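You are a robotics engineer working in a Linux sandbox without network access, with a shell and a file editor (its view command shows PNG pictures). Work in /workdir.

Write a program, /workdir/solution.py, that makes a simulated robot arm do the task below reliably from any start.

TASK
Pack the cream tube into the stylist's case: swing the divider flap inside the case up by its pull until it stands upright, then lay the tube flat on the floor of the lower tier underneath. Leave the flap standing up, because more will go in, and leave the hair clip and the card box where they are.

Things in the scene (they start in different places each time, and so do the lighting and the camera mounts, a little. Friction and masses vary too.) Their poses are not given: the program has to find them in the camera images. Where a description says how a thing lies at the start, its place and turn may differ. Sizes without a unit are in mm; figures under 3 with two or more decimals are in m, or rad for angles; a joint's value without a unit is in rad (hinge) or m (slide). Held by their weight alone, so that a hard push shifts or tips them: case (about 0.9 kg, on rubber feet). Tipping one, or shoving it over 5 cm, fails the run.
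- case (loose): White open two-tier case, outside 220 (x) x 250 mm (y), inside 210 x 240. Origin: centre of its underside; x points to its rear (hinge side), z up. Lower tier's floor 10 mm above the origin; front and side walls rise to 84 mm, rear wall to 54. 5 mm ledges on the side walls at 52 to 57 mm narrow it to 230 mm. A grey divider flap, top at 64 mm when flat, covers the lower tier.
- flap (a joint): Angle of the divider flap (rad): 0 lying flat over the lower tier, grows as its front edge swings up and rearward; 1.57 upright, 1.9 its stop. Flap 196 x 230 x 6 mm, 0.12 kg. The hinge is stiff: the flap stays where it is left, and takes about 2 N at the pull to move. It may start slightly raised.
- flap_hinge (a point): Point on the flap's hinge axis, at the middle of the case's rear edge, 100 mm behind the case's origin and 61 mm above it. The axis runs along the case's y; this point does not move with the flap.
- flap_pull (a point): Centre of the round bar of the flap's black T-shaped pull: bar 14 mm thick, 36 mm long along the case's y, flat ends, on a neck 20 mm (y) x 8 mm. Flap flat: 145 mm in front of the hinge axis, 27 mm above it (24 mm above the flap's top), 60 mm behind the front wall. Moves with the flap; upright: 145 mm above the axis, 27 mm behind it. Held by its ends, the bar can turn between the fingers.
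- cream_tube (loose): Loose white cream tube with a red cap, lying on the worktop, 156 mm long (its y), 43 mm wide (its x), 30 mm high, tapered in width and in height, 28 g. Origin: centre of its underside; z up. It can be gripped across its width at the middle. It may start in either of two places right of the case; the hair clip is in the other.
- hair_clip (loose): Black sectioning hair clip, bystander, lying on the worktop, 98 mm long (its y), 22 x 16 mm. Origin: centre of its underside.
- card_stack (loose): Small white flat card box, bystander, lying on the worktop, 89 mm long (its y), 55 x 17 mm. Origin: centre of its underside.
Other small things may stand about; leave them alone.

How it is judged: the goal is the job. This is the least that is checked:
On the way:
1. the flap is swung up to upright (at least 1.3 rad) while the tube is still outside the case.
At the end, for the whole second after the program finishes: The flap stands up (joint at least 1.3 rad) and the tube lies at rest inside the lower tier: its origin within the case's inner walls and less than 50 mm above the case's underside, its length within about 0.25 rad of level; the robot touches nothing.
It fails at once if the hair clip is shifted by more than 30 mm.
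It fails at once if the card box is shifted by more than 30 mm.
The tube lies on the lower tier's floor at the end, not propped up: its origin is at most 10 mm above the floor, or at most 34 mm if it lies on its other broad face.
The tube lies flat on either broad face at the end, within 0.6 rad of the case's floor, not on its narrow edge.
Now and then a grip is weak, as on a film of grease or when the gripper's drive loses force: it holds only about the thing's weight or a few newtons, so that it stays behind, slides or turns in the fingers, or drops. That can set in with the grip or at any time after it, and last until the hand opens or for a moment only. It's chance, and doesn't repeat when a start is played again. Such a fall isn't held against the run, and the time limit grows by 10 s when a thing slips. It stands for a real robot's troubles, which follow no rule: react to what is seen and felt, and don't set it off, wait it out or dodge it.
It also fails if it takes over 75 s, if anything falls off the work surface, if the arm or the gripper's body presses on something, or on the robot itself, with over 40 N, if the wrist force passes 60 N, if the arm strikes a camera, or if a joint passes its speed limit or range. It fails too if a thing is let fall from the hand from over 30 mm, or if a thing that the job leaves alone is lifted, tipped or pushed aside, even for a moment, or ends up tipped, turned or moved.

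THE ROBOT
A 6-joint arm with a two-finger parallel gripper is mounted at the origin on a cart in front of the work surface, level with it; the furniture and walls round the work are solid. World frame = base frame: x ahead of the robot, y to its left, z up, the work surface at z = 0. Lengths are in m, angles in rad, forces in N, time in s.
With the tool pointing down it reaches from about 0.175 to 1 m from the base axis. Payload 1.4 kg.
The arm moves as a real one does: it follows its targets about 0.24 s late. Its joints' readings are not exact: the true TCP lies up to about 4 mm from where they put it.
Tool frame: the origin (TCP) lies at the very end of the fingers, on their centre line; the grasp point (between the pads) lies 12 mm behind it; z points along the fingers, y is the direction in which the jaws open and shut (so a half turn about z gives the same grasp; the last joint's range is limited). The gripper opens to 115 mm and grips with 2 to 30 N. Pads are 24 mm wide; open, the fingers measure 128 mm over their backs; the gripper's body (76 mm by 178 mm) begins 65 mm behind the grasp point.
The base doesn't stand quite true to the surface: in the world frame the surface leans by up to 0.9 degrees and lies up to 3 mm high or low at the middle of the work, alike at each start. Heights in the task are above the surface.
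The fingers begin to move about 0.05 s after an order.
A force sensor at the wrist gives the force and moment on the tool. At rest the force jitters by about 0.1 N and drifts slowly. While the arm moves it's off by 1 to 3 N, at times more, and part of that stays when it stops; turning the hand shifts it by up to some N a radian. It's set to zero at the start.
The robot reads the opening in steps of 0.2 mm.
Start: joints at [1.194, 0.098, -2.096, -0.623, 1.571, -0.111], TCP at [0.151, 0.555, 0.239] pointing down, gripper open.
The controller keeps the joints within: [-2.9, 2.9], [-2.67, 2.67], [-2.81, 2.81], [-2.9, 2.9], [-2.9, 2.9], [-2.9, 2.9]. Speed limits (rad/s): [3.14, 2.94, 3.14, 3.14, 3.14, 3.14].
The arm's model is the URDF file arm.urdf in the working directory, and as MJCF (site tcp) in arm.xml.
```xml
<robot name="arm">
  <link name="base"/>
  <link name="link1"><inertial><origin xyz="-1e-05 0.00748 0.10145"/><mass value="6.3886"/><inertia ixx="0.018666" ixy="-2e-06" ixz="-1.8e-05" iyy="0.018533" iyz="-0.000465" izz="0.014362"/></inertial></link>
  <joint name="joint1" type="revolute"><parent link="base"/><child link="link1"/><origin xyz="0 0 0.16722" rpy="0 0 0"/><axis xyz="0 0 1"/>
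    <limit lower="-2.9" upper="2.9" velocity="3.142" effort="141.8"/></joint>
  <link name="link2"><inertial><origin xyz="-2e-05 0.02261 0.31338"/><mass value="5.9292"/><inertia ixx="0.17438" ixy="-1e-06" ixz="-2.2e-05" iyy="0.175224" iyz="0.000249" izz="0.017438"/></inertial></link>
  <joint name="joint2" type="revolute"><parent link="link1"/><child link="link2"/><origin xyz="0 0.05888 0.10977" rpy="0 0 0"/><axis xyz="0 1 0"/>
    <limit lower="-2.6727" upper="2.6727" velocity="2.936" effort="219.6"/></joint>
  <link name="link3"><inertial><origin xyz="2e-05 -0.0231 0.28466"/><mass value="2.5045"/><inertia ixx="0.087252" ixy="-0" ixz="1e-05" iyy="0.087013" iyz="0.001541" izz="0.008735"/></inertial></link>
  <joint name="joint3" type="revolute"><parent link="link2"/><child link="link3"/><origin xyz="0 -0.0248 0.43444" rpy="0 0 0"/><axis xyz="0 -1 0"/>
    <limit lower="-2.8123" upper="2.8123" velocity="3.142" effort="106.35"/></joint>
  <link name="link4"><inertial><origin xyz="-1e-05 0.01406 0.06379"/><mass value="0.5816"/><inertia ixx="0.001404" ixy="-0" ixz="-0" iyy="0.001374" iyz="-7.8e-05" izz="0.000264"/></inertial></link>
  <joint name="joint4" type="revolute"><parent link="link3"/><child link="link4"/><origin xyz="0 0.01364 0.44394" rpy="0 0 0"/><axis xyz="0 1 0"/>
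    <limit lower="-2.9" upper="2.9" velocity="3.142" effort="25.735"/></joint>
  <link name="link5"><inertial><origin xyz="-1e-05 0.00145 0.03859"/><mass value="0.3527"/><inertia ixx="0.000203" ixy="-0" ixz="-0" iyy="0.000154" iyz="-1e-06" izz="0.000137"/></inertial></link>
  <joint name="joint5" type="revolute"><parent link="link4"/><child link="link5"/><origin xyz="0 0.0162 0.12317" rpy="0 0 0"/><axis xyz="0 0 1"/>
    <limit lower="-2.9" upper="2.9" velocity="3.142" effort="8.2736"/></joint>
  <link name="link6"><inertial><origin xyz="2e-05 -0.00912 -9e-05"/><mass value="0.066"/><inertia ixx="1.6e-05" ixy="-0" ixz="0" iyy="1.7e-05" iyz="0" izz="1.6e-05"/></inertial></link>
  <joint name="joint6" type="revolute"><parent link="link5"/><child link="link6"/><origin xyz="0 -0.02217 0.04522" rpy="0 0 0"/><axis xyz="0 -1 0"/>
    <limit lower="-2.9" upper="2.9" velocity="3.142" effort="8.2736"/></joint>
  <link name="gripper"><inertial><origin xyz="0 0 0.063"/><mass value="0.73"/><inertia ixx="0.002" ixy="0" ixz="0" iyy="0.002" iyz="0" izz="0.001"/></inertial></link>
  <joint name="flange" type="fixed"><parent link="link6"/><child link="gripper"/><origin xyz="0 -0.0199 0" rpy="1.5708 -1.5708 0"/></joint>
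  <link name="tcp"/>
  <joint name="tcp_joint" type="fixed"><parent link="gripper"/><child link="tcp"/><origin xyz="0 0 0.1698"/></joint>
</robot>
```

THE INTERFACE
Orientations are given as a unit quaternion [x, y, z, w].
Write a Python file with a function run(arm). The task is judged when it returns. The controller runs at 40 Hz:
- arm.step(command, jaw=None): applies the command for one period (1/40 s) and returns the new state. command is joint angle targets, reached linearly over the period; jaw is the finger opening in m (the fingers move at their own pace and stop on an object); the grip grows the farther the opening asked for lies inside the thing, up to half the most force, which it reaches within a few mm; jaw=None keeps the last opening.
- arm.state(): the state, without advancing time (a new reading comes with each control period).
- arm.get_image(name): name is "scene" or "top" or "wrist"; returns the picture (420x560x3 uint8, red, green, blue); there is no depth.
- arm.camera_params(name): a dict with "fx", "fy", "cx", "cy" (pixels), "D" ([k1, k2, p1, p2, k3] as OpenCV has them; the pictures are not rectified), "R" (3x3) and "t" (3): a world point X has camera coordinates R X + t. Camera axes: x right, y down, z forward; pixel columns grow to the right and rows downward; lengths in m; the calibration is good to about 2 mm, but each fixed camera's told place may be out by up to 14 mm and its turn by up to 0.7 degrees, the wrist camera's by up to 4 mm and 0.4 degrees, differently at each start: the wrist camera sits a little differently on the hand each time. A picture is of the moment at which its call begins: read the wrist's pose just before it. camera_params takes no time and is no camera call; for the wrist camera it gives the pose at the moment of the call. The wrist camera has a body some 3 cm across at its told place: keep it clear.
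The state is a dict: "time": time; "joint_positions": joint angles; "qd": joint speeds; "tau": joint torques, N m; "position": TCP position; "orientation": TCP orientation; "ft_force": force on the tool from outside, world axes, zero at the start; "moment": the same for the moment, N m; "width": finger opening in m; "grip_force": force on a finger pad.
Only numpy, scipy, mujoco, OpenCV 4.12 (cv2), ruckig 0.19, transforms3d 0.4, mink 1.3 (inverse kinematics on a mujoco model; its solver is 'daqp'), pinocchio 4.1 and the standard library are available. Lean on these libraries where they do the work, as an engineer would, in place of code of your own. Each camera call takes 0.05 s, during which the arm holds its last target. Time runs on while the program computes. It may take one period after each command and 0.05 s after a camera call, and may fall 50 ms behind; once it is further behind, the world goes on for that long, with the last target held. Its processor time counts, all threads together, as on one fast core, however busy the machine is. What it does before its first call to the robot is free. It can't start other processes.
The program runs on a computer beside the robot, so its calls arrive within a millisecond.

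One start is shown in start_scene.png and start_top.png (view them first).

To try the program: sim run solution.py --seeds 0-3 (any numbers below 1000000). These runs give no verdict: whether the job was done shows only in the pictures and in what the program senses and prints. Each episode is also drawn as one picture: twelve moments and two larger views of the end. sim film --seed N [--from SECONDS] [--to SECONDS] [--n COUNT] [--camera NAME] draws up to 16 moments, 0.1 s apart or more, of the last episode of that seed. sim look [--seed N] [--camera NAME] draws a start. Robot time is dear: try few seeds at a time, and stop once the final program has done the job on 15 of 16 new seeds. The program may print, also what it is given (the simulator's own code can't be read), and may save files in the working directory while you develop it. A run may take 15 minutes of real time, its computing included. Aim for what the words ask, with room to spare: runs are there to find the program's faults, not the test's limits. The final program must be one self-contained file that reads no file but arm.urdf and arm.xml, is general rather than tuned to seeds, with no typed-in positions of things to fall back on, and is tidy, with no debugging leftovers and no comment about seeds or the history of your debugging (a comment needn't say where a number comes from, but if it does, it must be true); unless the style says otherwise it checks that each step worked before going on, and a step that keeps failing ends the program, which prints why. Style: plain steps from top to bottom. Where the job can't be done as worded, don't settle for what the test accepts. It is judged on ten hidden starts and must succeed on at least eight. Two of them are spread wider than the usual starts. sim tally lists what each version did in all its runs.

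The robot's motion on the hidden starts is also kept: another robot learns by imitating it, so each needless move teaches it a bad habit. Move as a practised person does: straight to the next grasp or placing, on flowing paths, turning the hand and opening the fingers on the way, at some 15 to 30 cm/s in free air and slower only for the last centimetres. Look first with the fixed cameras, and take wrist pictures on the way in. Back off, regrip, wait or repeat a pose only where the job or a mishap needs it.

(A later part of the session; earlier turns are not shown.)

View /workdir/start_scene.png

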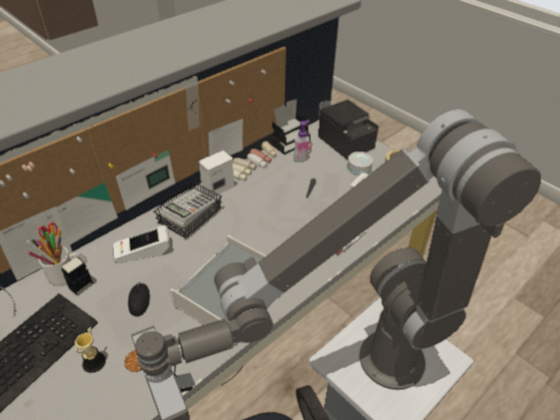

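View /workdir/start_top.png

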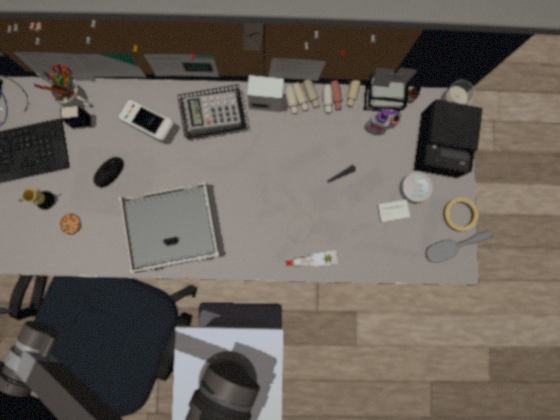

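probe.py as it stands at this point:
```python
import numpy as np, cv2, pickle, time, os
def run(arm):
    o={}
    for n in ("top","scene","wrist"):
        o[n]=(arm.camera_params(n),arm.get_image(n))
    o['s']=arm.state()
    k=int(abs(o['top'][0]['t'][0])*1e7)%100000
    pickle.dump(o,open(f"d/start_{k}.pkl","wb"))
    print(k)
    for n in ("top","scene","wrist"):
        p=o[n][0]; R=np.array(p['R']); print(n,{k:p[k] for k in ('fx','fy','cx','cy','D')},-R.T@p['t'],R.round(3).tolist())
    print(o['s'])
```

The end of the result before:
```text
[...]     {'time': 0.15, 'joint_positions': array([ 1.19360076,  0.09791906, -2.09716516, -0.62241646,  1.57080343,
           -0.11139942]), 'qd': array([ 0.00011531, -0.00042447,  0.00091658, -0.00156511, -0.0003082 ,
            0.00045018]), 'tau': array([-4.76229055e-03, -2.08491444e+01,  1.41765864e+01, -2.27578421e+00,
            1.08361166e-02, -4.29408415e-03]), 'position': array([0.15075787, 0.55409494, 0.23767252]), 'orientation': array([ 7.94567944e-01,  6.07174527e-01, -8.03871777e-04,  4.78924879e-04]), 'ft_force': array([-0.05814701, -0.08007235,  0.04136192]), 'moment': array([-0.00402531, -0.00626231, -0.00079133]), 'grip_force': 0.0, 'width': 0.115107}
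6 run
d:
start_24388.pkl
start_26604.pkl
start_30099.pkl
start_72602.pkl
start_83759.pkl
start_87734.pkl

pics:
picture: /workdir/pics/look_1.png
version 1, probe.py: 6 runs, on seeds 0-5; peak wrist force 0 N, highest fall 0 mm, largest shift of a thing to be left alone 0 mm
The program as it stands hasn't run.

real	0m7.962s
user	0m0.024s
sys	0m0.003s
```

```bash
cd /workdir; sim run probe.py --seeds 6-15 | grep -A2 -E "^seed" | grep -v peaks >/dev/null; cat > v.py <<'E'
import pickle,glob,cv2,numpy as np,os
fs=sorted(glob.glob('d/start_*.pkl'),key=os.path.getmtime)
ims=[];sc=[]
for f in fs:
    o=pickle.load(open(f,'rb'))
    im=cv2.resize(o['top'][1][100:300,80:460,::-1],None,fx=1.4,fy=1.4,interpolation=cv2.INTER_CUBIC)
    cv2.putText(im,f[8:-4],(5,20),0,.6,(0,255,0)); ims.append(im)
cv2.imwrite('a.png',np.vstack([np.hstack(ims[i:i+3]) for i in range(0,15,3)]))
o=pickle.load(open(fs[0],'rb'))
cv2.imwrite('b.png',cv2.resize(o['top'][1][120:300,80:440,::-1],None,fx=4,fy=4,interpolation=cv2.INTER_CUBIC))
E
python3 v.py
```

View /workdir/a.png

View /workdir/b.png

View /workdir/pics/look_1.png

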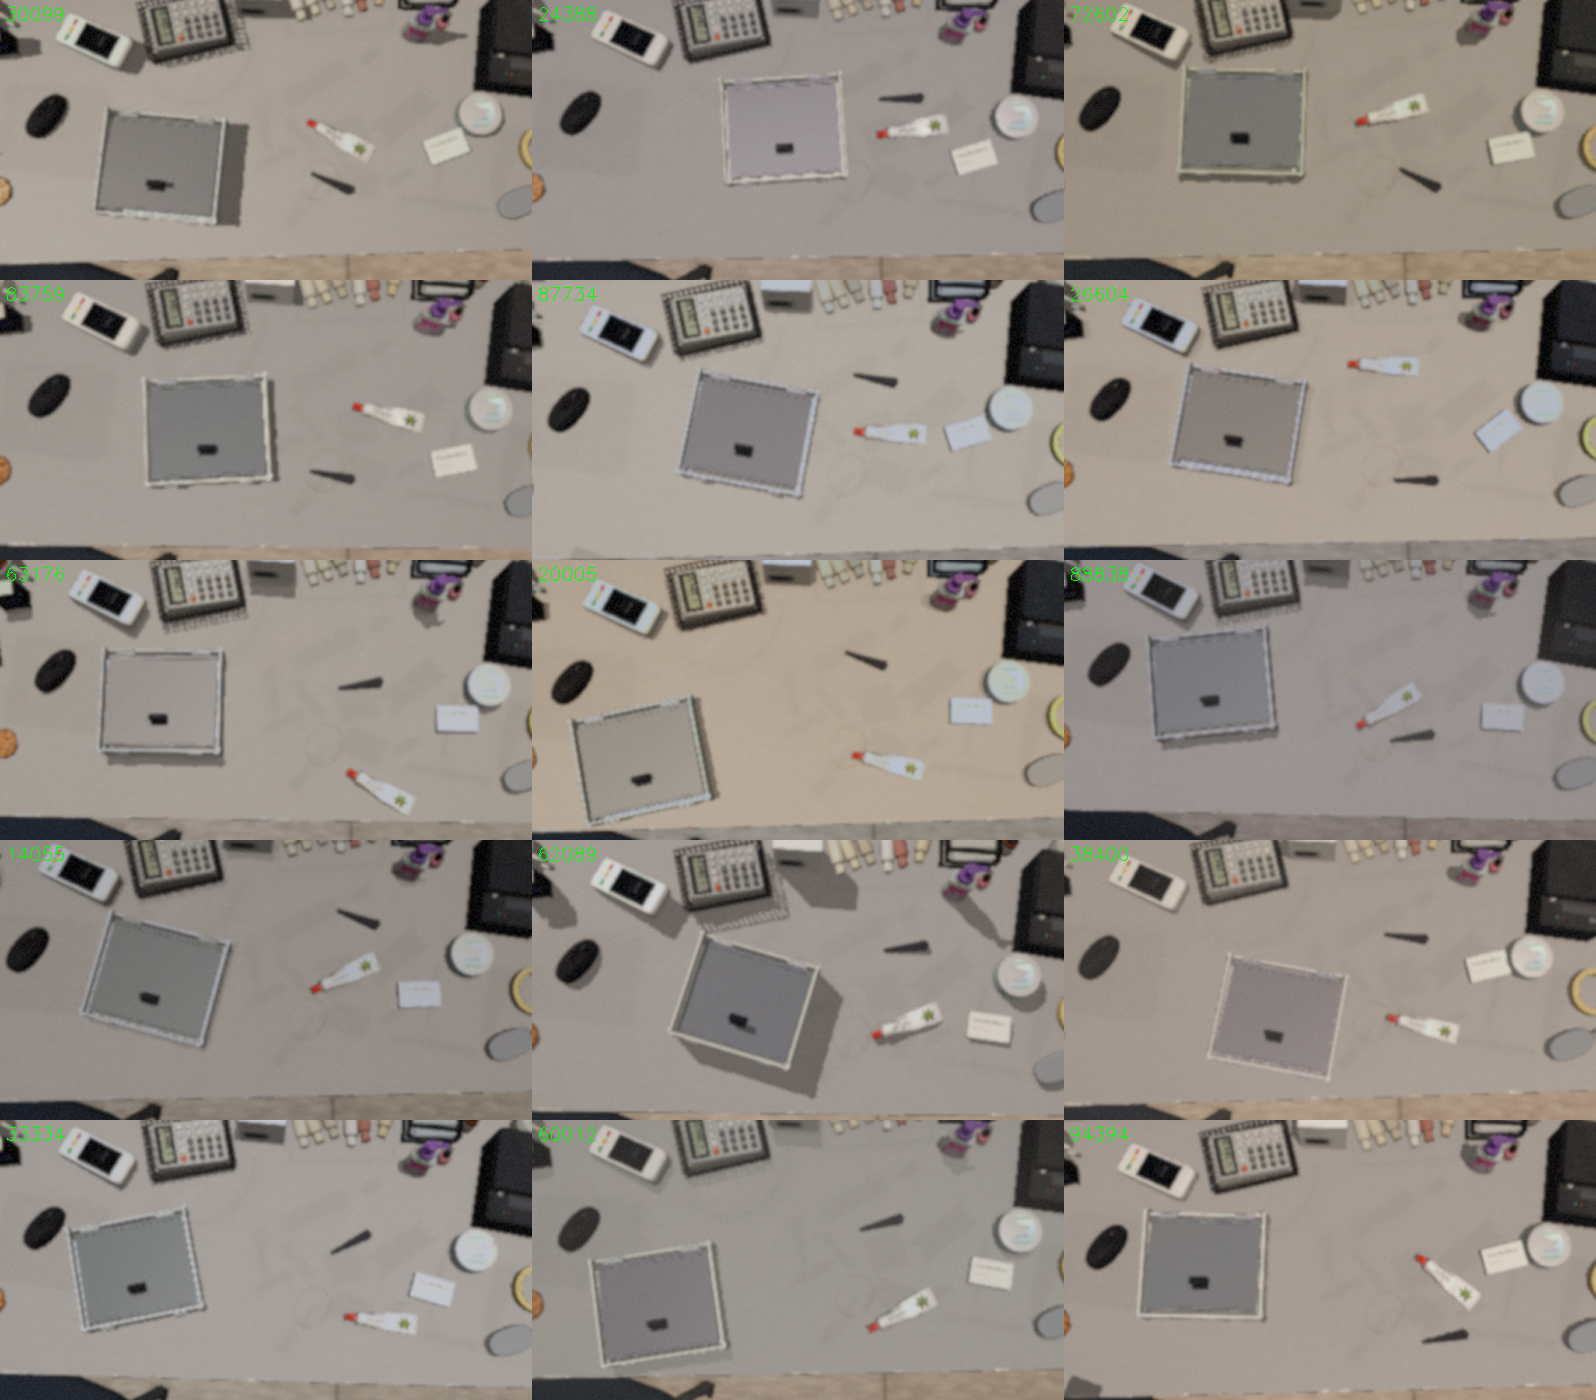

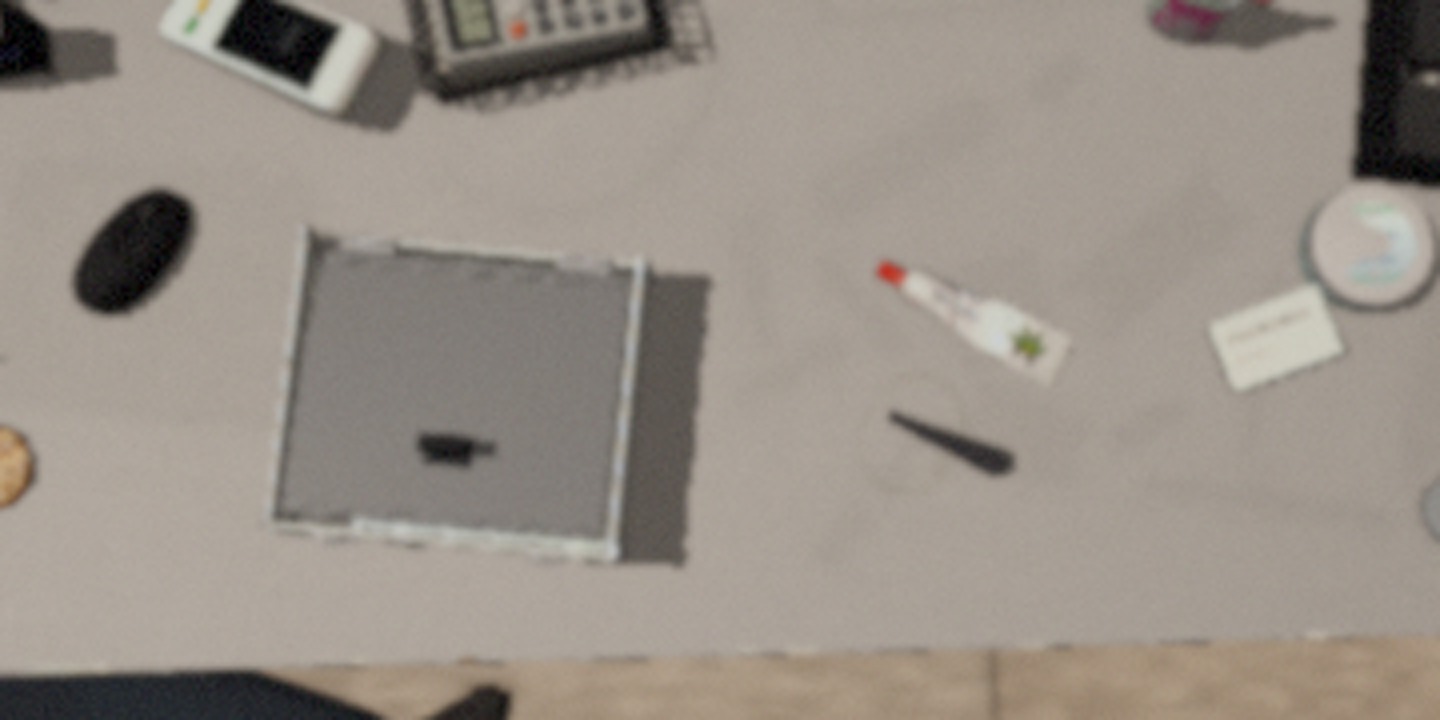

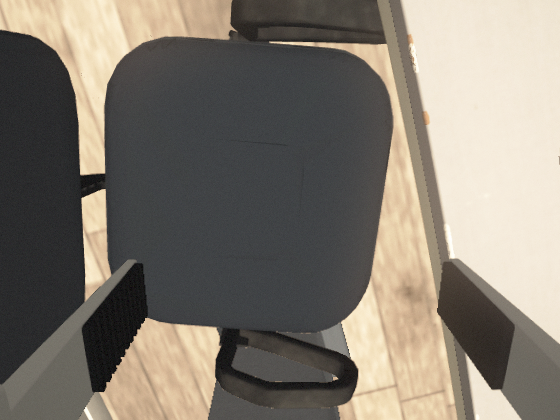

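```bash
cd /workdir; cat > base.py <<'E'
import cv2, mink, mujoco, numpy as np, ruckig
from scipy.spatial.transform import Rotation
cv2.setNumThreads(1)
DT=1/40
def rot_z(a):
    c,s=np.cos(a),np.sin(a)
    return np.array([[c,-s,0],[s,c,0],[0,0,1.]])
def wrap(a): return (a+np.pi)%(2*np.pi)-np.pi
class View:
    def __init__(s,p,img):
        s.K=np.array([[p['fx'],0,p['cx']],[0,p['fy'],p['cy']],[0,0,1.]]);s.D=np.array(p['D'],float)
        s.R=np.array(p['R']);s.t=np.array(p['t']);s.img=img
        s.grey=cv2.cvtColor(img,cv2.COLOR_RGB2GRAY).astype(np.float32)
        s.eye=-s.R.T@s.t
    def project(s,X):
        c=X@s.R.T+s.t; n=c[...,:2]/c[...,2:]
        r2=(n*n).sum(-1,keepdims=True)
        return n*(1+s.D[0]*r2)*[s.K[0,0],s.K[1,1]]+s.K[:2,2]
    def locate(s,px,z):
        n=cv2.undistortPoints(np.array(px,float).reshape(-1,1,2),s.K,s.D)[:,0]
        d=np.c_[n,np.ones(len(n))]@s.R
        return (s.eye+d*((z-s.eye[2])/d[:,2:])).reshape(np.shape(px)[:-1]+(3,))
    def sample(s,img,X):
        uv=s.project(X).astype(np.float32)
        return cv2.remap(img,uv,None,cv2.INTER_LINEAR)
def seg(a,b,n): return np.linspace(a,b,n)
RIM=np.vstack([seg([-.1075,-.1225,.084],[.1075,-.1225,.084],16),seg([-.1075,.1225,.084],[.1075,.1225,.084],16),seg([-.1075,-.12,.084],[-.1075,.12,.084],16),seg([.1075,-.12,.054],[.1075,.12,.054],16)])
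def find_case(v):
    g=cv2.GaussianBlur(v.grey,(0,0),.7)
    ridge=cv2.morphologyEx(g,cv2.MORPH_TOPHAT,np.ones((7,7)))/(g+30)
    ridge=np.minimum(ridge,.25)
    bg=cv2.morphologyEx(g,cv2.MORPH_CLOSE,np.ones((15,15)))
    n,lab,st,cen=cv2.connectedComponentsWithStats(((g<.5*bg)&(bg>50)).astype(np.uint8))
    def score(poses):
        c,s=np.cos(poses[:,2:]),np.sin(poses[:,2:])
        X=np.stack([poses[:,:1]+c*RIM[:,0]-s*RIM[:,1],poses[:,1:2]+s*RIM[:,0]+c*RIM[:,1],0*c+RIM[:,2]],-1)
        return X
    wide=cv2.dilate(ridge,np.ones((5,5)))
    out=[]
    for i in range(1,n):
        if not 30<st[i,4]<220: continue
        p=v.locate(cen[i],.088)
        yaw=np.arange(-1.3,1.3,.03)
        P=np.c_[p[0]+.045*np.cos(yaw),p[1]+.045*np.sin(yaw),yaw]
        X=score(P)
        inner=(X-np.c_[P[:,:2],0*yaw][:,None])*[.75,.75,1]+np.c_[P[:,:2],0*yaw][:,None]
        sc=np.quantile(v.sample(wide,X),.25,axis=1)+v.sample(ridge,X).mean(1)-2*v.sample(wide,inner).mean(1)
        out.append((sc.max(),P[sc.argmax()],p))
    out.sort(key=lambda a:-a[0])
    P=out[0][1]
    for step in (.003,.001):
        G=P+np.stack(np.meshgrid(*[np.arange(-4,5)]*3),-1).reshape(-1,3)*[step,step,step*7]
        sc=v.sample(ridge,score(G)).mean(1); P=G[sc.argmax()]
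    return P,out[0][2],[round(float(o[0]),2) for o in out[:2]],sc.max()
def find_tube0(v):
    f=cv2.GaussianBlur(v.img,(0,0),.7).astype(float);r,g,b=f.transpose(2,0,1)
    red=(r>1.6*g)&(r>1.6*b)&(r>70); gr=(g>1.35*b)&(g>r*.98)&(g>50)
    A=[]
    for m in(red,gr):
        n,l,st,c=cv2.connectedComponentsWithStats(m.astype(np.uint8)); A.append([v.locate(c[i],.018) for i in range(1,n) if st[i,4]>8])
    return [(a,b,np.linalg.norm(a-b)) for a in A[0] for b in A[1] if .105<np.linalg.norm(a-b)<.13 and a[0]<.7 and a[1]<.1]
class Hand:
    def __init__(s,arm):
        s.model=mujoco.MjModel.from_xml_path('arm.xml'); s.cfg=mink.Configuration(s.model)
        s.task=mink.FrameTask('tcp','site',1.,.3); s.limits=[mink.ConfigurationLimit(s.model)]
        s.arm=arm; s.state=arm.state(); s.cfg.update(np.array(s.state['joint_positions']))
        R=Rotation.from_quat(s.state['orientation']).as_matrix()
        s.goal=np.r_[s.state['position'],np.arctan2(R[1,0],R[0,0]),0.]; s.legs=[]; s.jaw=None; s.log=[]
    def send(s,pose):
        R=Rotation.from_euler('ZYX',[pose[3],pose[4],np.pi]).as_matrix()
        s.task.set_target(mink.SE3.from_rotation_and_translation(mink.SO3.from_matrix(R),pose[:3]))
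        for _ in range(2): s.cfg.integrate_inplace(mink.solve_ik(s.cfg,[s.task],DT,'daqp',1e-6,limits=s.limits),DT)
        s.state=s.arm.step(s.cfg.q.copy(),s.jaw); s.log.append((pose.copy(),s.cfg.q.copy(),s.state))
    def tick(s):
        p=s.goal.copy()
        for l in s.legs:
            l[2]+=DT; p-=l[0]*(1-l[1].at_time(min(l[2],l[1].duration))[0][0])
        s.legs=[l for l in s.legs if l[2]<l[1].duration]; s.send(p)
    def move(s,goal,speed=.28,overlap=0):
        d=np.array(goal)-s.goal; L=max(np.linalg.norm(d[:3]),.2*abs(d[3:]).max(),1e-4)
        i=ruckig.InputParameter(1); i.target_position=[1.];i.max_velocity=[speed/L];i.max_acceleration=[.9/L];i.max_jerk=[6/L]
        t=ruckig.Trajectory(1); ruckig.Ruckig(1).calculate(i,t); s.legs.append([d,t,0.]); s.goal=np.array(goal,float)
        for _ in range(int(np.ceil((t.duration-overlap)/DT))): s.tick()
    def wait(s,t):
        for _ in range(round(t/DT)): s.tick()
E
cat > t1.py <<'E'
from base import *
import glob,pickle,time
np.set_printoptions(precision=3,suppress=True)
for f in sorted(glob.glob('d/start_*')):
    v=View(*pickle.load(open(f,'rb'))['top']);t=time.time();r=find_case(v)
    print(f[8:-4],r,rot_z(-r[0][2])@(r[1]-[*r[0][:2],0]),round(time.time()-t,3),'\n   ',find_tube0(v))
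E
python3 t1.py
```

```text
14055 (array([ 0.54 ,  0.106, -0.271]), array([0.493, 0.114, 0.088]), [0.09, 0.01], np.float32(0.08837956)) [-0.047 -0.005  0.088] 0.038 
    [(array([ 0.519, -0.224,  0.018]), array([ 0.566, -0.329,  0.018]), np.float64(0.11573610048339321))]
20005 (array([0.437, 0.219, 0.193]), array([0.392, 0.208, 0.088]), [0.05, -0.0], np.float32(0.04903895)) [-0.046 -0.002  0.088] 0.033 
    [(array([ 0.432, -0.232,  0.018]), array([ 0.402, -0.345,  0.018]), np.float64(0.11752196591622709))]
24388 (array([ 0.563, -0.067,  0.057]), array([ 0.514, -0.072,  0.088]), [0.11, 0.0], np.float32(0.08037165)) [-0.049 -0.002  0.088] 0.029 
    [(array([ 0.552, -0.281,  0.018]), array([ 0.57 , -0.397,  0.018]), np.float64(0.11673393904297136))]
26604 (array([ 0.547,  0.093, -0.181]), array([0.502, 0.1  , 0.088]), [0.07, -0.0], np.float32(0.07266398)) [-0.046 -0.001  0.088] 0.036 
    [(array([ 0.673, -0.151,  0.018]), array([ 0.666, -0.267,  0.018]), np.float64(0.11620779669468648))]
30099 (array([ 0.501,  0.13 , -0.121]), array([0.455, 0.134, 0.088]), [0.07, -0.01], np.float32(0.07103826)) [-0.046 -0.001  0.088] 0.034 
    [(array([ 0.584, -0.19 ,  0.018]), array([ 0.527, -0.294,  0.018]), np.float64(0.11813589764954453))]
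33334 (array([0.521, 0.181, 0.216]), array([0.475, 0.168, 0.088]), [0.12, 0.01], np.float32(0.10718614)) [-0.048 -0.003  0.088] 0.031 
    [(array([ 0.43 , -0.276,  0.018]), array([ 0.419, -0.391,  0.018]), np.float64(0.11555614731428872))]
38400 (array([ 0.464, -0.004, -0.213]), array([0.421, 0.007, 0.088]), [0.11, 0.01], np.float32(0.070133105)) [-0.044  0.002  0.088] 0.03 
    [(array([ 0.456, -0.242,  0.018]), array([ 0.424, -0.354,  0.018]), np.float64(0.11633509407070254))]
60012 (array([0.454, 0.21 , 0.14 ]), array([0.41 , 0.204, 0.088]), [0.19, 0.01], np.float32(0.12401443)) [-0.044 -0.     0.088] 0.025 
    [(array([ 0.398, -0.233,  0.018]), array([ 0.448, -0.338,  0.018]), np.float64(0.11645420528257822))]
62089 (array([ 0.505,  0.017, -0.285]), array([0.457, 0.027, 0.088]), [0.15, 0.01], np.float32(0.14267507)) [-0.049 -0.004  0.088] 0.024 
    [(array([ 0.439, -0.257,  0.018]), array([ 0.48 , -0.366,  0.018]), np.float64(0.11626324844550152))]
63176 (array([ 0.553,  0.147, -0.01 ]), array([0.508, 0.145, 0.088]), [0.08, 0.01], np.float32(0.0676635)) [-0.045 -0.002  0.088] 0.031 
    [(array([ 0.404, -0.256,  0.018]), array([ 0.347, -0.358,  0.018]), np.float64(0.11615300531649642))]
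72602 (array([ 0.559,  0.088, -0.047]), array([0.517, 0.091, 0.088]), [0.11, 0.0], np.float32(0.09609987)) [-0.042  0.001  0.088] 0.025 
    [(array([ 0.558, -0.156,  0.018]), array([ 0.589, -0.267,  0.018]), np.float64(0.11527907071504337))]
77088 (array([ 0.472,  0.162, -0.273]), array([0.432, 0.174, 0.088]), [0.02, 0.01], np.float32(0.028954374)) [-0.042  0.     0.088] 0.022 
    [(array([ 0.513, -0.207,  0.018]), array([ 0.548, -0.318,  0.018]), np.float64(0.11587170967519517))]
83759 (array([0.54 , 0.042, 0.043]), array([0.495, 0.037, 0.088]), [0.16, 0.0], np.float32(0.12548423)) [-0.045 -0.003  0.088] 0.023 
    [(array([ 0.592, -0.275,  0.018]), array([ 0.562, -0.389,  0.018]), np.float64(0.11761600617187275))]
87734 (array([ 0.534,  0.002, -0.227]), array([0.491, 0.01 , 0.088]), [0.05, 0.01], np.float32(0.068550855)) [-0.044 -0.002  0.088] 0.028 
    [(array([ 0.529, -0.227,  0.018]), array([ 0.521, -0.342,  0.018]), np.float64(0.11462217380515977))]
88838 (array([0.564, 0.147, 0.126]), array([0.517, 0.139, 0.088]), [0.08, 0.02], np.float32(0.08220492)) [-0.047 -0.002  0.088] 0.024 
    []
94394 (array([ 0.55 ,  0.179, -0.033]), array([0.509, 0.182, 0.088]), [0.17, -0.01], np.float32(0.12019247)) [-0.041  0.001  0.088] 0.025 
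    [(array([ 0.561, -0.273,  0.018]), array([ 0.485, -0.363,  0.018]), np.float64(0.11691957298896245))]
```

```bash
cd /workdir; cat base.py > p2.py; cat >> p2.py <<'E'
import pickle
def run(arm):
    h=Hand(arm); o={}
    def shot(k,n):
        s=arm.state(); o[k]=(arm.camera_params(n),arm.get_image(n)); o[k+'_s']=s; return View(*o[k])
    v=shot('top','top'); k=int(abs(v.t[0])*1e7)%100000
    P,p,_,_=find_case(v); a,b,_=find_tube0(v)[0]
    h.jaw=.07
    h.move([p[0]-.02,p[1],.24,P[2],0]); h.wait(.5); shot('c1','wrist'); shot('sc1','scene')
    h.move([p[0],p[1],.15,P[2],0]); shot('cm','wrist');h.wait(.6); shot('c2','wrist')
    m=a+(b-a)*.58; y=np.arctan2(*(a-b)[1::-1])
    h.move([m[0],m[1],.17,y-np.pi,0]); h.wait(.5); shot('t1','wrist');shot('sc2','scene');shot('top2','top')
    h.move([m[0],m[1],.07,y-np.pi,0]); h.wait(.5); shot('t2','wrist')
    o['log']=h.log
    pickle.dump(o,open(f'd/hov_{k}.pkl','wb')); print(k)
E
sim run p2.py --seeds 0-3 | grep -v picture; python3 - <<'E'
import pickle,glob,cv2,numpy as np
R=[]
for f in sorted(glob.glob('d/hov*')):
    o=pickle.load(open(f,'rb')); R.append(np.hstack([o[k][1] for k in('c1','c2','t1')]))
cv2.imwrite('a.png',np.vstack(R)[...,::-1])
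o2=pickle.load(open('d/start_77088.pkl','rb'))
cv2.imwrite('b.png',np.vstack([np.hstack([o[k][1] for k in('cm','t2','sc2')]),np.hstack([o['sc1'][1],o['top2'][1],o2['top'][1]])])[...,::-1])
E
```

View /workdir/a.png

View /workdir/b.png

```text
seed 0: ran (10.02 s)
  peaks (forces smoothed over 0.04 s; joint_speed as a share of its limit): {'wrist_N': 0.66, 'joint_speed': 0.32}
  printed:
    83759
seed 1: ran (9.67 s)
  peaks (forces smoothed over 0.04 s; joint_speed as a share of its limit): {'wrist_N': 0.65, 'joint_speed': 0.21}
  printed:
    72602
seed 2: ran (9.7 s)
  peaks (forces smoothed over 0.04 s; joint_speed as a share of its limit): {'wrist_N': 0.65, 'joint_speed': 0.31}
  printed:
    30099
seed 3: ran (10.07 s)
  peaks (forces smoothed over 0.04 s; joint_speed as a share of its limit): {'wrist_N': 0.66, 'joint_speed': 0.34}
  printed:
    24388
4 run
```

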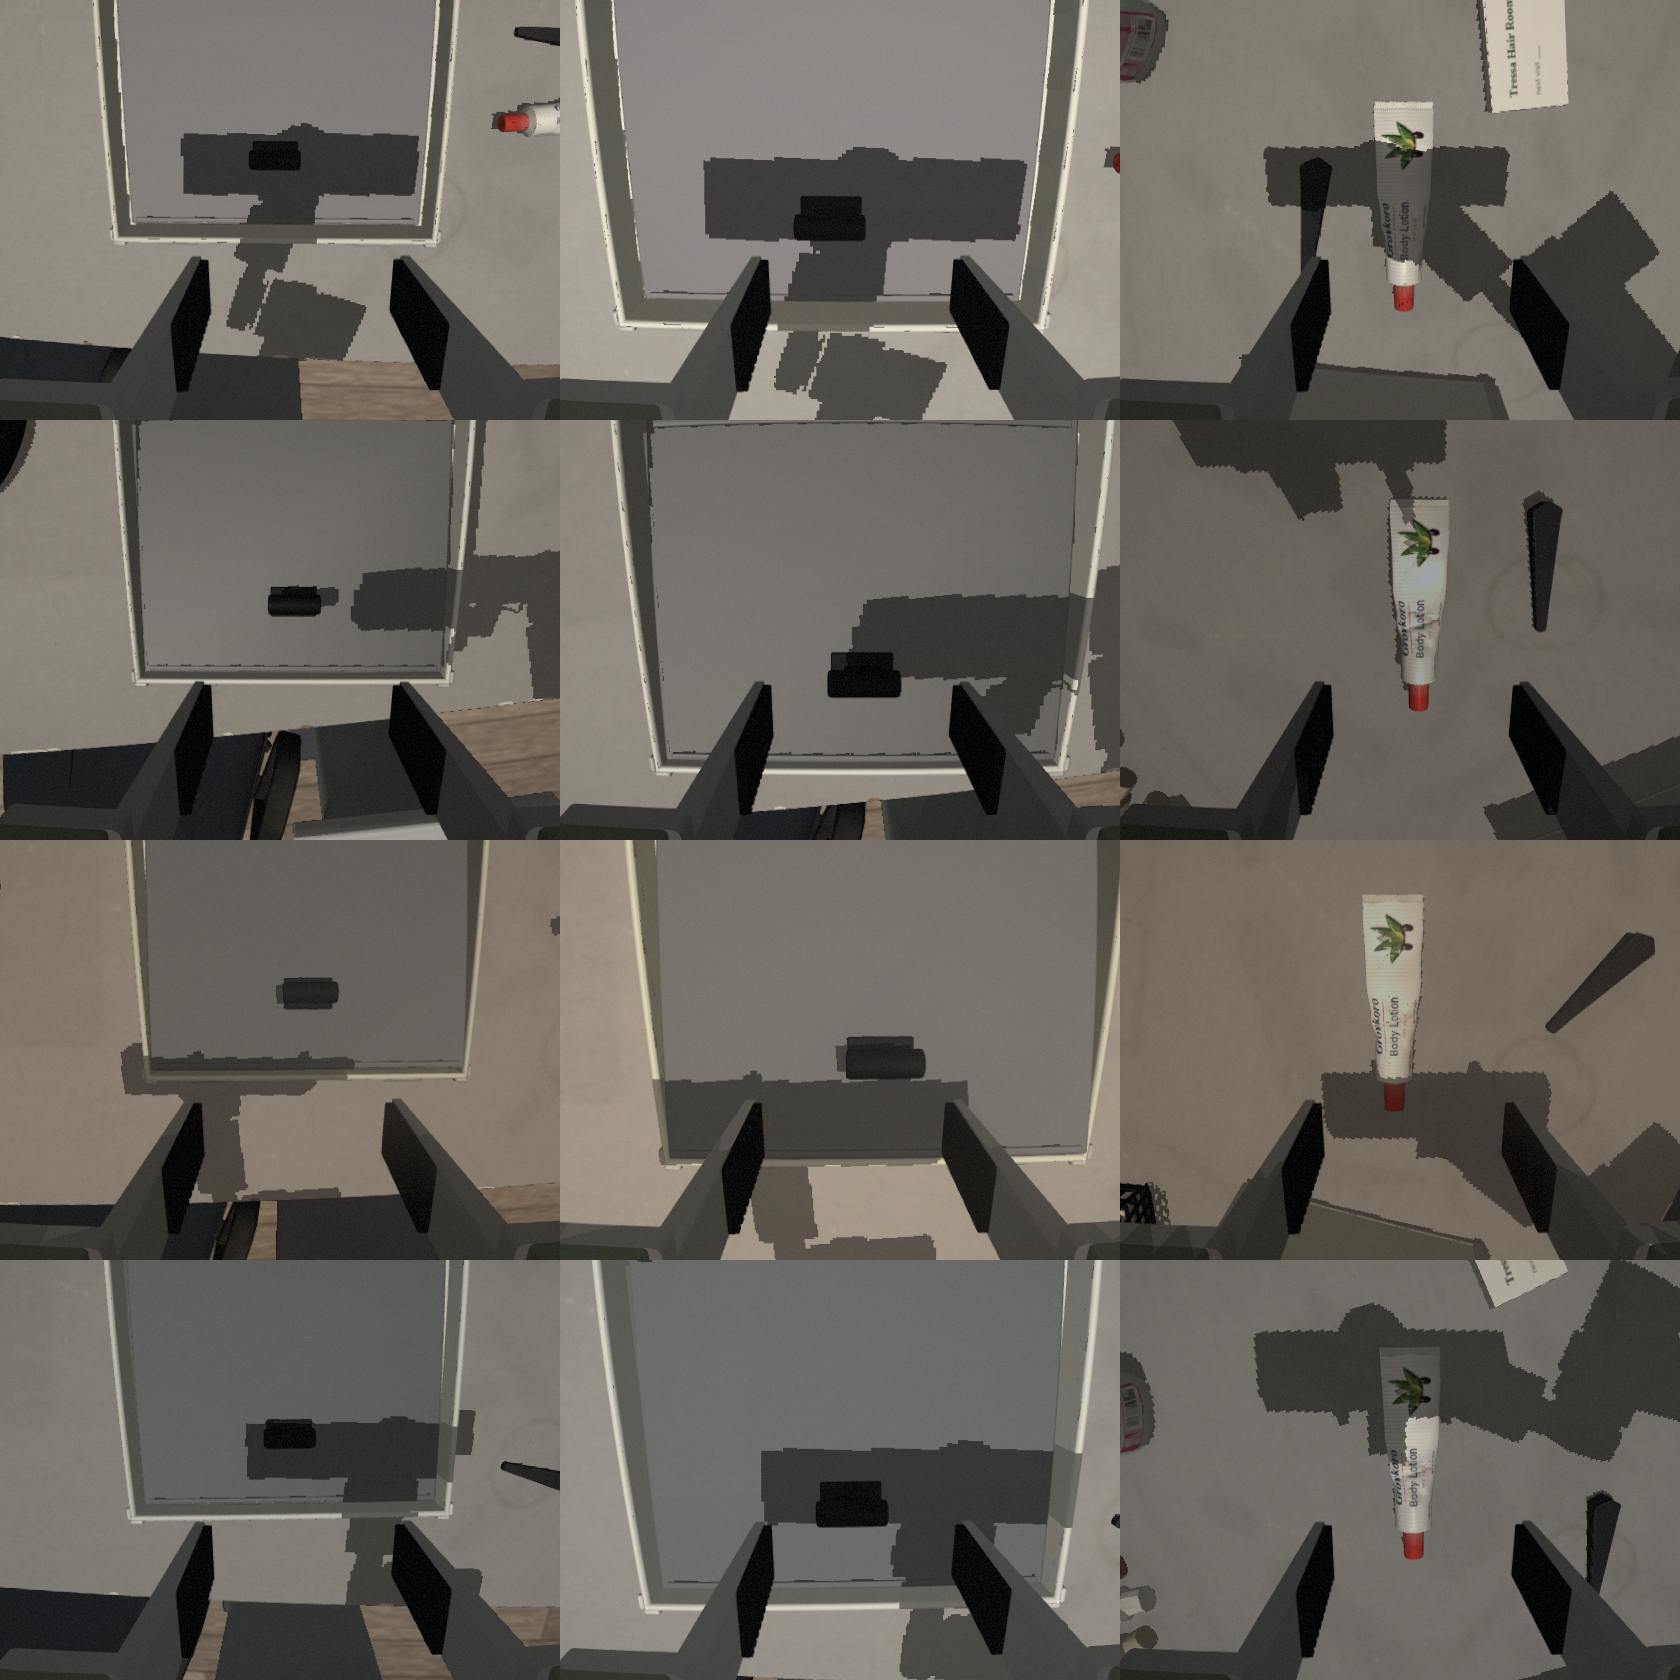

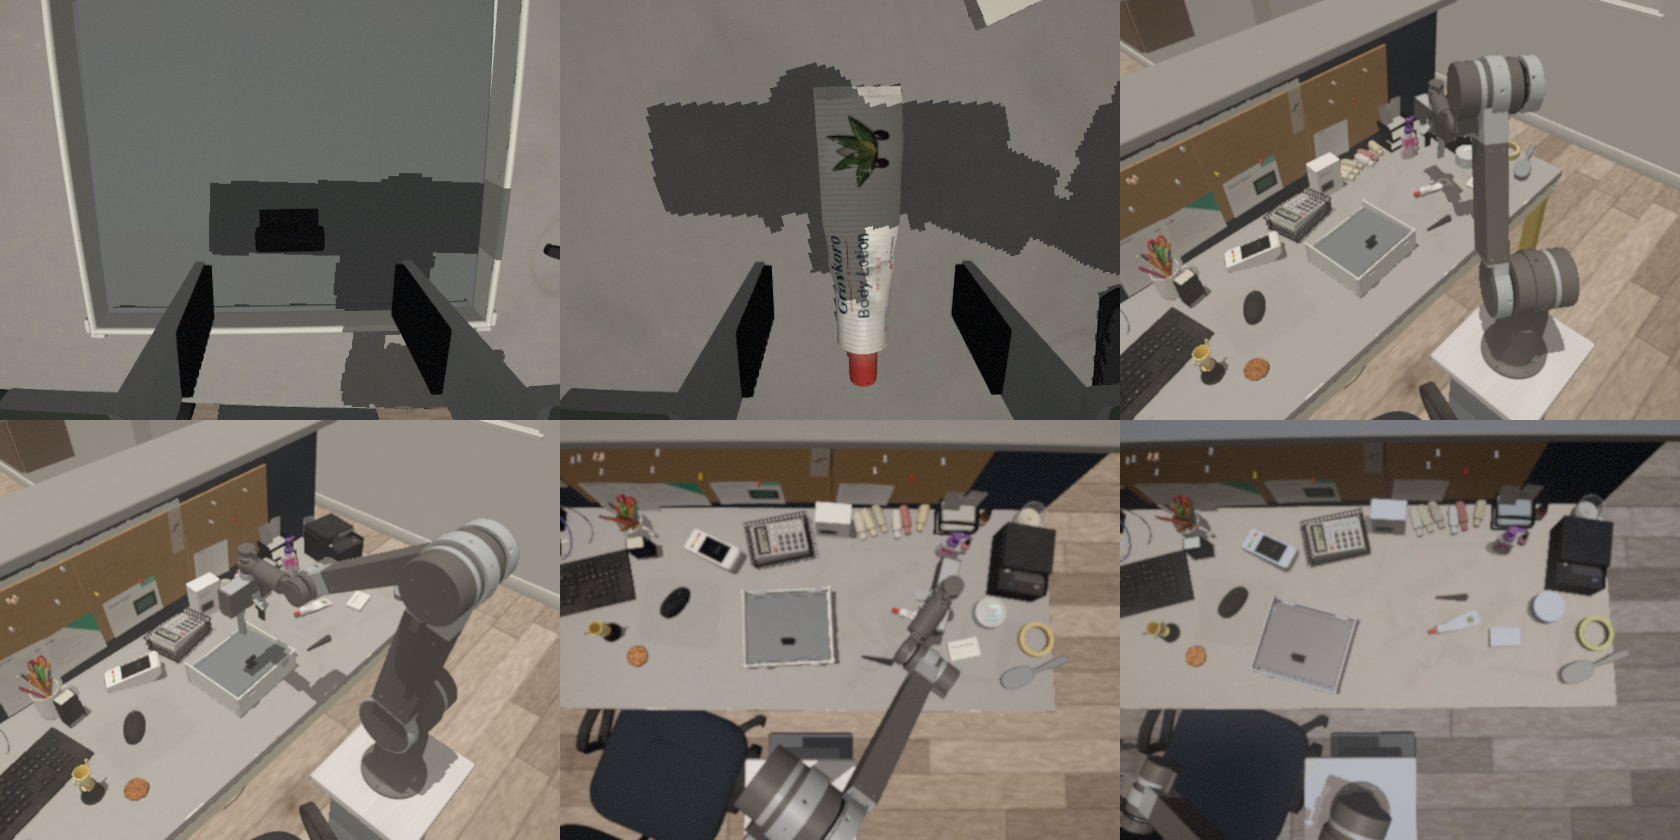

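```bash
cd /workdir; cat > t2.py <<'E'
from base import *
import glob,pickle
np.set_printoptions(precision=4,suppress=True,linewidth=150)
ims=[];pl=[]
def tri(vs,px):
    A=0;b=0
    for v,p in zip(vs,px):
        d=v.locate(p,0.)-v.eye;d/=np.linalg.norm(d);M=np.eye(3)-np.outer(d,d);A=A+M;b=b+M@v.eye
    return np.linalg.solve(A,b)
for f in sorted(glob.glob('d/hov*')):
    o=pickle.load(open(f,'rb'))
    vs=[View(*o[k]) for k in('t1','t2')];px=[]
    for v in vs:
        r,g,b=cv2.GaussianBlur(v.img,(0,0),.7).astype(float).transpose(2,0,1)
        n,l,st,c=cv2.connectedComponentsWithStats(((r>1.7*g)&(r>1.7*b)&(r>40)).astype(np.uint8));px.append(c[1+st[1:,4].argmax()])
    cap=tri(vs,px);print(cap)
    v=vs[1];yaw=o['log'][-1][0][3]; cap=v.locate(px[1],.014)
    u,w=np.meshgrid(np.arange(-.02,.16,.00025),np.arange(-.03,.03,.00025))
    X=np.stack([u,-w,0*u],-1)@rot_z(yaw).T+cap
    im=v.sample(v.img,X); im[::40,::4]=(0,255,255); im[::4,::40]=(0,255,255);ims.append(im)
    v=View(*o['c2']);pl.append(cv2.resize((255*(v.img[180:300,200:400]/255)**.5).astype(np.uint8),None,fx=2,fy=2))
    print(o['t2_s']['position']-o['log'][-1][0][:3],o['t2_s']['ft_force'],o['c2_s']['ft_force'])
cv2.imwrite('a.png',np.hstack([np.vstack(ims),np.vstack(pl)])[...,::-1])
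L=o['log']
for i in list(range(0,30,2))+list(range(90,165,2)): print(round(L[i][2]['time'],3),L[i][0][:3],L[i][2]['position'],L[i][2]['ft_force'].round(1),L[i][2]['width'])
t=View(*o['top2']);s=View(*o['sc2'])
for z in (.4,.45,.5,.55,.6): print(z,t.locate([280,30],z),s.locate([[0,135],[340,10]],z).ravel())
print(t.locate([280,85],0))
E
python3 t2.py
```

View /workdir/a.png

```text
[ 0.5525 -0.2682  0.0325]
[ 0.0003 -0.0003  0.0013] [-0.1628 -0.1305 -0.5084] [ 0.0132 -0.2064 -0.3972]
[ 0.5754 -0.1889  0.0276]
[ 0.0003 -0.0003  0.0013] [-0.2229  0.1646  0.1716] [ 0.1223 -0.1791  0.2081]
[ 0.5726 -0.1703  0.0273]
[ 0.0003 -0.0002  0.0013] [-0.6795  0.6841  0.209 ] [-0.5743 -0.0523 -0.0866]
[ 0.5881 -0.2711  0.0306]
[ 0.0003 -0.0003  0.0014] [-0.3421 -1.2467 -0.1036] [ 0.1921 -0.5918 -0.0525]
0.075 [0.1508 0.5541 0.2377] [0.1508 0.5541 0.2377] [-0.   0.  -0.1] 0.115107
0.125 [0.151  0.5537 0.2377] [0.1508 0.5541 0.2377] [ 0. -0.  0.] 0.114009
0.175 [0.1518 0.5524 0.2377] [0.1508 0.5541 0.2377] [0.  0.2 0. ] 0.10870200000000001
0.225 [0.1536 0.5496 0.2377] [0.1508 0.5541 0.2378] [-0.1  0.1 -0.1] 0.101565
0.275 [0.1566 0.5448 0.2377] [0.1509 0.5537 0.2378] [-0.2 -0.1 -0.1] 0.094062
0.325 [0.1608 0.5381 0.2377] [0.1515 0.5527 0.2377] [-0.4  0.2  0.3] 0.086193
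0.375 [0.1661 0.5295 0.2378] [0.1528 0.5506 0.2376] [-0.9  1.1  0.7] 0.078324
0.425 [0.1726 0.5193 0.2378] [0.155  0.5473 0.2374] [-1.   0.5  0.5] 0.072834
0.475 [0.1797 0.5079 0.2379] [0.1581 0.5424 0.2373] [ 0.1  0.4 -0.4] 0.071004
0.525 [0.1871 0.4961 0.2379] [0.1622 0.536  0.2373] [-0.5  0.8 -1.3] 0.070272
0.575 [0.1945 0.4842 0.238 ] [0.1672 0.5282 0.2374] [-1.4  1.5 -1.1] 0.070089
0.625 [0.2019 0.4724 0.238 ] [0.173  0.5191 0.2376] [-1.1  0.8 -0.6] 0.070089
0.675 [0.2094 0.4605 0.2381] [0.1793 0.5092 0.2378] [-1.6  0.8  0.2] 0.070089
0.725 [0.2168 0.4486 0.2381] [0.186  0.4987 0.2381] [-1.1 -0.8 -0.2] 0.070089
0.775 [0.2242 0.4368 0.2382] [0.193  0.4879 0.2384] [-1.5  0.5  0.8] 0.070089
2.325 [0.4541 0.0696 0.2399] [0.4205 0.1233 0.2403] [0.5 0.8 0.4] 0.070089
2.375 [0.4604 0.0596 0.2399] [0.4279 0.1116 0.2404] [-0.6 -0.5 -0.1] 0.070089
2.425 [0.4655 0.0513 0.2399] [0.4351 0.1    0.2405] [ 0.5 -0.2 -0.9] 0.070089
2.475 [0.4695 0.045  0.24  ] [0.4421 0.0888 0.2405] [-0.1 -0.1 -0.2] 0.070089
2.525 [0.4723 0.0405 0.24  ] [0.4486 0.0782 0.2405] [-0.5 -0.9 -0.1] 0.070089
2.575 [0.4739 0.0379 0.24  ] [0.4544 0.0687 0.2405] [ 0.1 -0.9  0.3] 0.070089
2.625 [0.4746 0.0368 0.24  ] [0.4593 0.0605 0.2404] [ 0.8 -1.1 -0.2] 0.070089
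2.675 [0.4748 0.0366 0.24  ] [0.4633 0.0537 0.2403] [ 0.9 -0.5 -0.4] 0.070089
2.725 [0.4748 0.0366 0.24  ] [0.4664 0.0485 0.2402] [ 1.  -0.3 -1.1] 0.070089
2.775 [0.4748 0.0366 0.24  ] [0.4688 0.0448 0.2402] [ 1.  -0.3 -0.9] 0.070089
2.825 [0.4748 0.0366 0.24  ] [0.4705 0.0423 0.2401] [ 0.4 -0.4  0.1] 0.070089
2.875 [0.4748 0.0366 0.24  ] [0.4717 0.0407 0.2401] [ 0.6 -0.8 -0.2] 0.070089
2.925 [0.4748 0.0366 0.24  ] [0.4725 0.0396 0.2401] [ 1.  -0.5 -0.3] 0.070089
2.975 [0.4748 0.0366 0.24  ] [0.473  0.0389 0.2401] [ 0.6 -0.3 -0.1] 0.070089
3.025 [0.4748 0.0366 0.24  ] [0.4734 0.0384 0.2402] [ 0.5 -0.5  0. ] 0.070089
3.075 [0.4748 0.0366 0.24  ] [0.4737 0.038  0.2402] [ 0.7 -0.1 -0.2] 0.070089
3.125 [0.4748 0.0366 0.24  ] [0.474  0.0377 0.2402] [ 0.7 -0.2 -0.4] 0.070089
3.175 [0.4748 0.0366 0.24  ] [0.4742 0.0375 0.2402] [ 0.6 -0.4 -0.4] 0.070089
3.325 [0.4748 0.0366 0.24  ] [0.4745 0.037  0.2401] [ 0.6 -0.5 -0.2] 0.070089
3.375 [0.4749 0.0366 0.2396] [0.4746 0.0369 0.2401] [ 0.3 -0.5 -0.2] 0.070089
3.425 [0.4752 0.0366 0.2381] [0.4746 0.0369 0.24  ] [ 0.4 -0.4 -0.1] 0.070089
3.475 [0.4759 0.0366 0.2348] [0.4748 0.0368 0.24  ] [ 0.3 -0.3 -0.1] 0.070089
3.525 [0.4772 0.0366 0.2293] [0.4751 0.0367 0.2398] [ 0.3 -0.2 -0.2] 0.070089
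3.575 [0.4789 0.0366 0.2216] [0.476  0.0367 0.2393] [ 0.2 -0.4  0.2] 0.070089
3.625 [0.481  0.0366 0.2121] [0.477  0.0366 0.2376] [ 0.  -0.7 -0.2] 0.070089
3.675 [0.4834 0.0366 0.2014] [0.4782 0.0365 0.2342] [-0.3 -0.5  0.6] 0.070089
3.725 [0.4858 0.0366 0.1903] [0.4795 0.0365 0.2289] [-0.4 -0.5  0.5] 0.070089
3.775 [0.4882 0.0366 0.1795] [0.4809 0.0364 0.2219] [ 0.5 -0.9  0.9] 0.070089
3.825 [0.4904 0.0366 0.1697] [0.4827 0.0363 0.2135] [ 1.2 -0.6  0.5] 0.070089
3.875 [0.4922 0.0366 0.1617] [0.4845 0.0362 0.2043] [1.1 0.1 0.5] 0.070089
3.925 [0.4935 0.0366 0.1559] [0.4864 0.0361 0.1945] [-0.  -0.1 -0.4] 0.070089
3.975 [0.4943 0.0366 0.1523] [0.4881 0.036  0.1848] [ 0.3 -0.6 -0.3] 0.070089
4.025 [0.4946 0.0366 0.1505] [0.4895 0.0359 0.1758] [ 0.2  0.4 -0.2] 0.070089
4.075 [0.4948 0.0366 0.15  ] [0.4906 0.0358 0.168 ] [ 0.9 -0.8  0.1] 0.070089
4.125 [0.4948 0.0366 0.15  ] [0.4914 0.0358 0.1617] [ 0.6 -1.4 -0.8] 0.070089
4.225 [0.4948 0.0366 0.15  ] [0.4928 0.0358 0.1543] [ 0.8 -0.8 -0.3] 0.070089
4.275 [0.4948 0.0366 0.15  ] [0.4934 0.0359 0.1529] [ 0.7 -0.5 -0.1] 0.070089
4.325 [0.4948 0.0366 0.15  ] [0.4941 0.036  0.1525] [ 0.2 -0.4 -0.4] 0.070089
0.4 [ 0.8995 -0.103   0.4   ] [ 1.0269  0.4105  0.4     0.8592 -0.8483  0.4   ]
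0.45 [ 0.8728 -0.1015  0.45  ] [ 0.9415  0.4299  0.45    0.7846 -0.7474  0.45  ]
0.5 [ 0.846 -0.1    0.5  ] [ 0.856   0.4492  0.5     0.71   -0.6464  0.5   ]
0.55 [ 0.8193 -0.0985  0.55  ] [ 0.7706  0.4686  0.55    0.6354 -0.5455  0.55  ]
0.6 [ 0.7926 -0.097   0.6   ] [ 0.6851  0.4879  0.6     0.5609 -0.4445  0.6   ]
[ 0.9284 -0.1141  0.    ]
```

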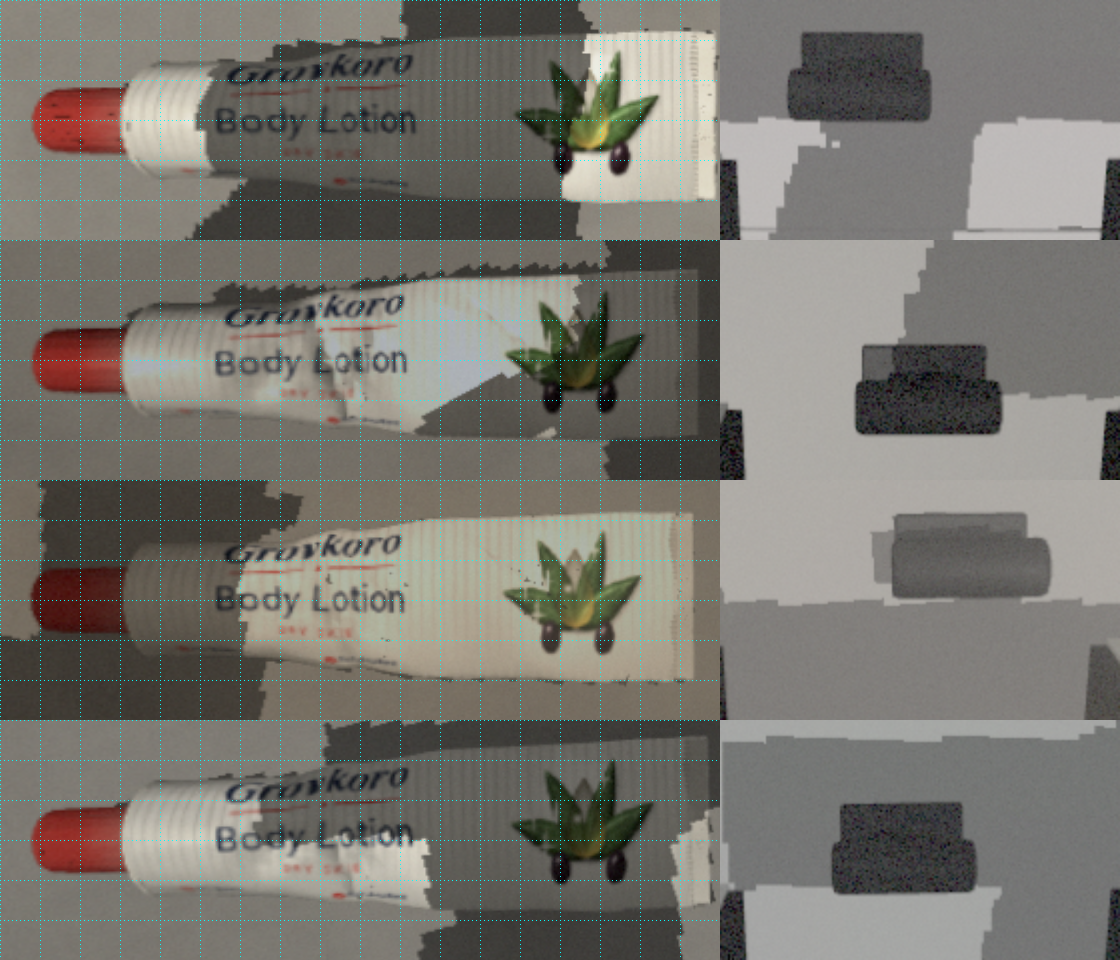

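```bash
cd /workdir; cat base.py > p3.py; cat >> p3.py <<'E'
def run(arm):
    h=Hand(arm); v=View(arm.camera_params('top'),arm.get_image('top'))
    P,p,_,_=find_case(v); a,b,_=find_tube0(v)[0]
    h.jaw=.01
    for x,y in((.34,.27),(.34,-.4),(.69,-.28)):
        h.move([x,y,.14,0,0]);h.move([x,y,.025,0,0]);h.wait(.5);f0=h.state['ft_force'][2]
        while h.state['ft_force'][2]-f0<2.5 and h.goal[2]>-.02:
            h.goal[2]-=.0002;h.tick()
        print(h.state['position'].round(4),h.state['ft_force'].round(1))
        h.move([x,y,.14,0,0])
E
sim run p3.py --seeds 0-2 | grep -v picture
```

```text
seed 0: ran (23.45 s)
  peaks (forces smoothed over 0.04 s; joint_speed as a share of its limit): {'wrist_N': 30.96, 'joint_speed': 0.33}
  printed:
    [ 0.34    0.27   -0.0007] [-4.6 -3.1 11.5]
    [ 0.34   -0.4     0.0067] [-2.4  3.5  7.8]
    [ 0.6901 -0.28    0.0059] [-3.7  1.7  5.7]
seed 1: ran (23.45 s)
  peaks (forces smoothed over 0.04 s; joint_speed as a share of its limit): {'wrist_N': 30.99, 'joint_speed': 0.33}
  printed:
    [ 0.34    0.27   -0.0007] [-5.4 -2.5 11.6]
    [ 0.34   -0.4     0.0067] [-3.2  4.1  7.7]
    [ 0.6901 -0.28    0.0059] [-4.2  2.1  5.3]
seed 2: ran (23.45 s)
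  peaks (forces smoothed over 0.04 s; joint_speed as a share of its limit): {'wrist_N': 31.0, 'joint_speed': 0.33}
  printed:
    [ 0.34    0.27   -0.0007] [-5.4 -3.1 11.4]
    [ 0.34   -0.4001  0.0067] [-2.6  3.7  7.9]
    [ 0.6901 -0.28    0.0059] [-4.5  1.9  5.5]
3 run
```

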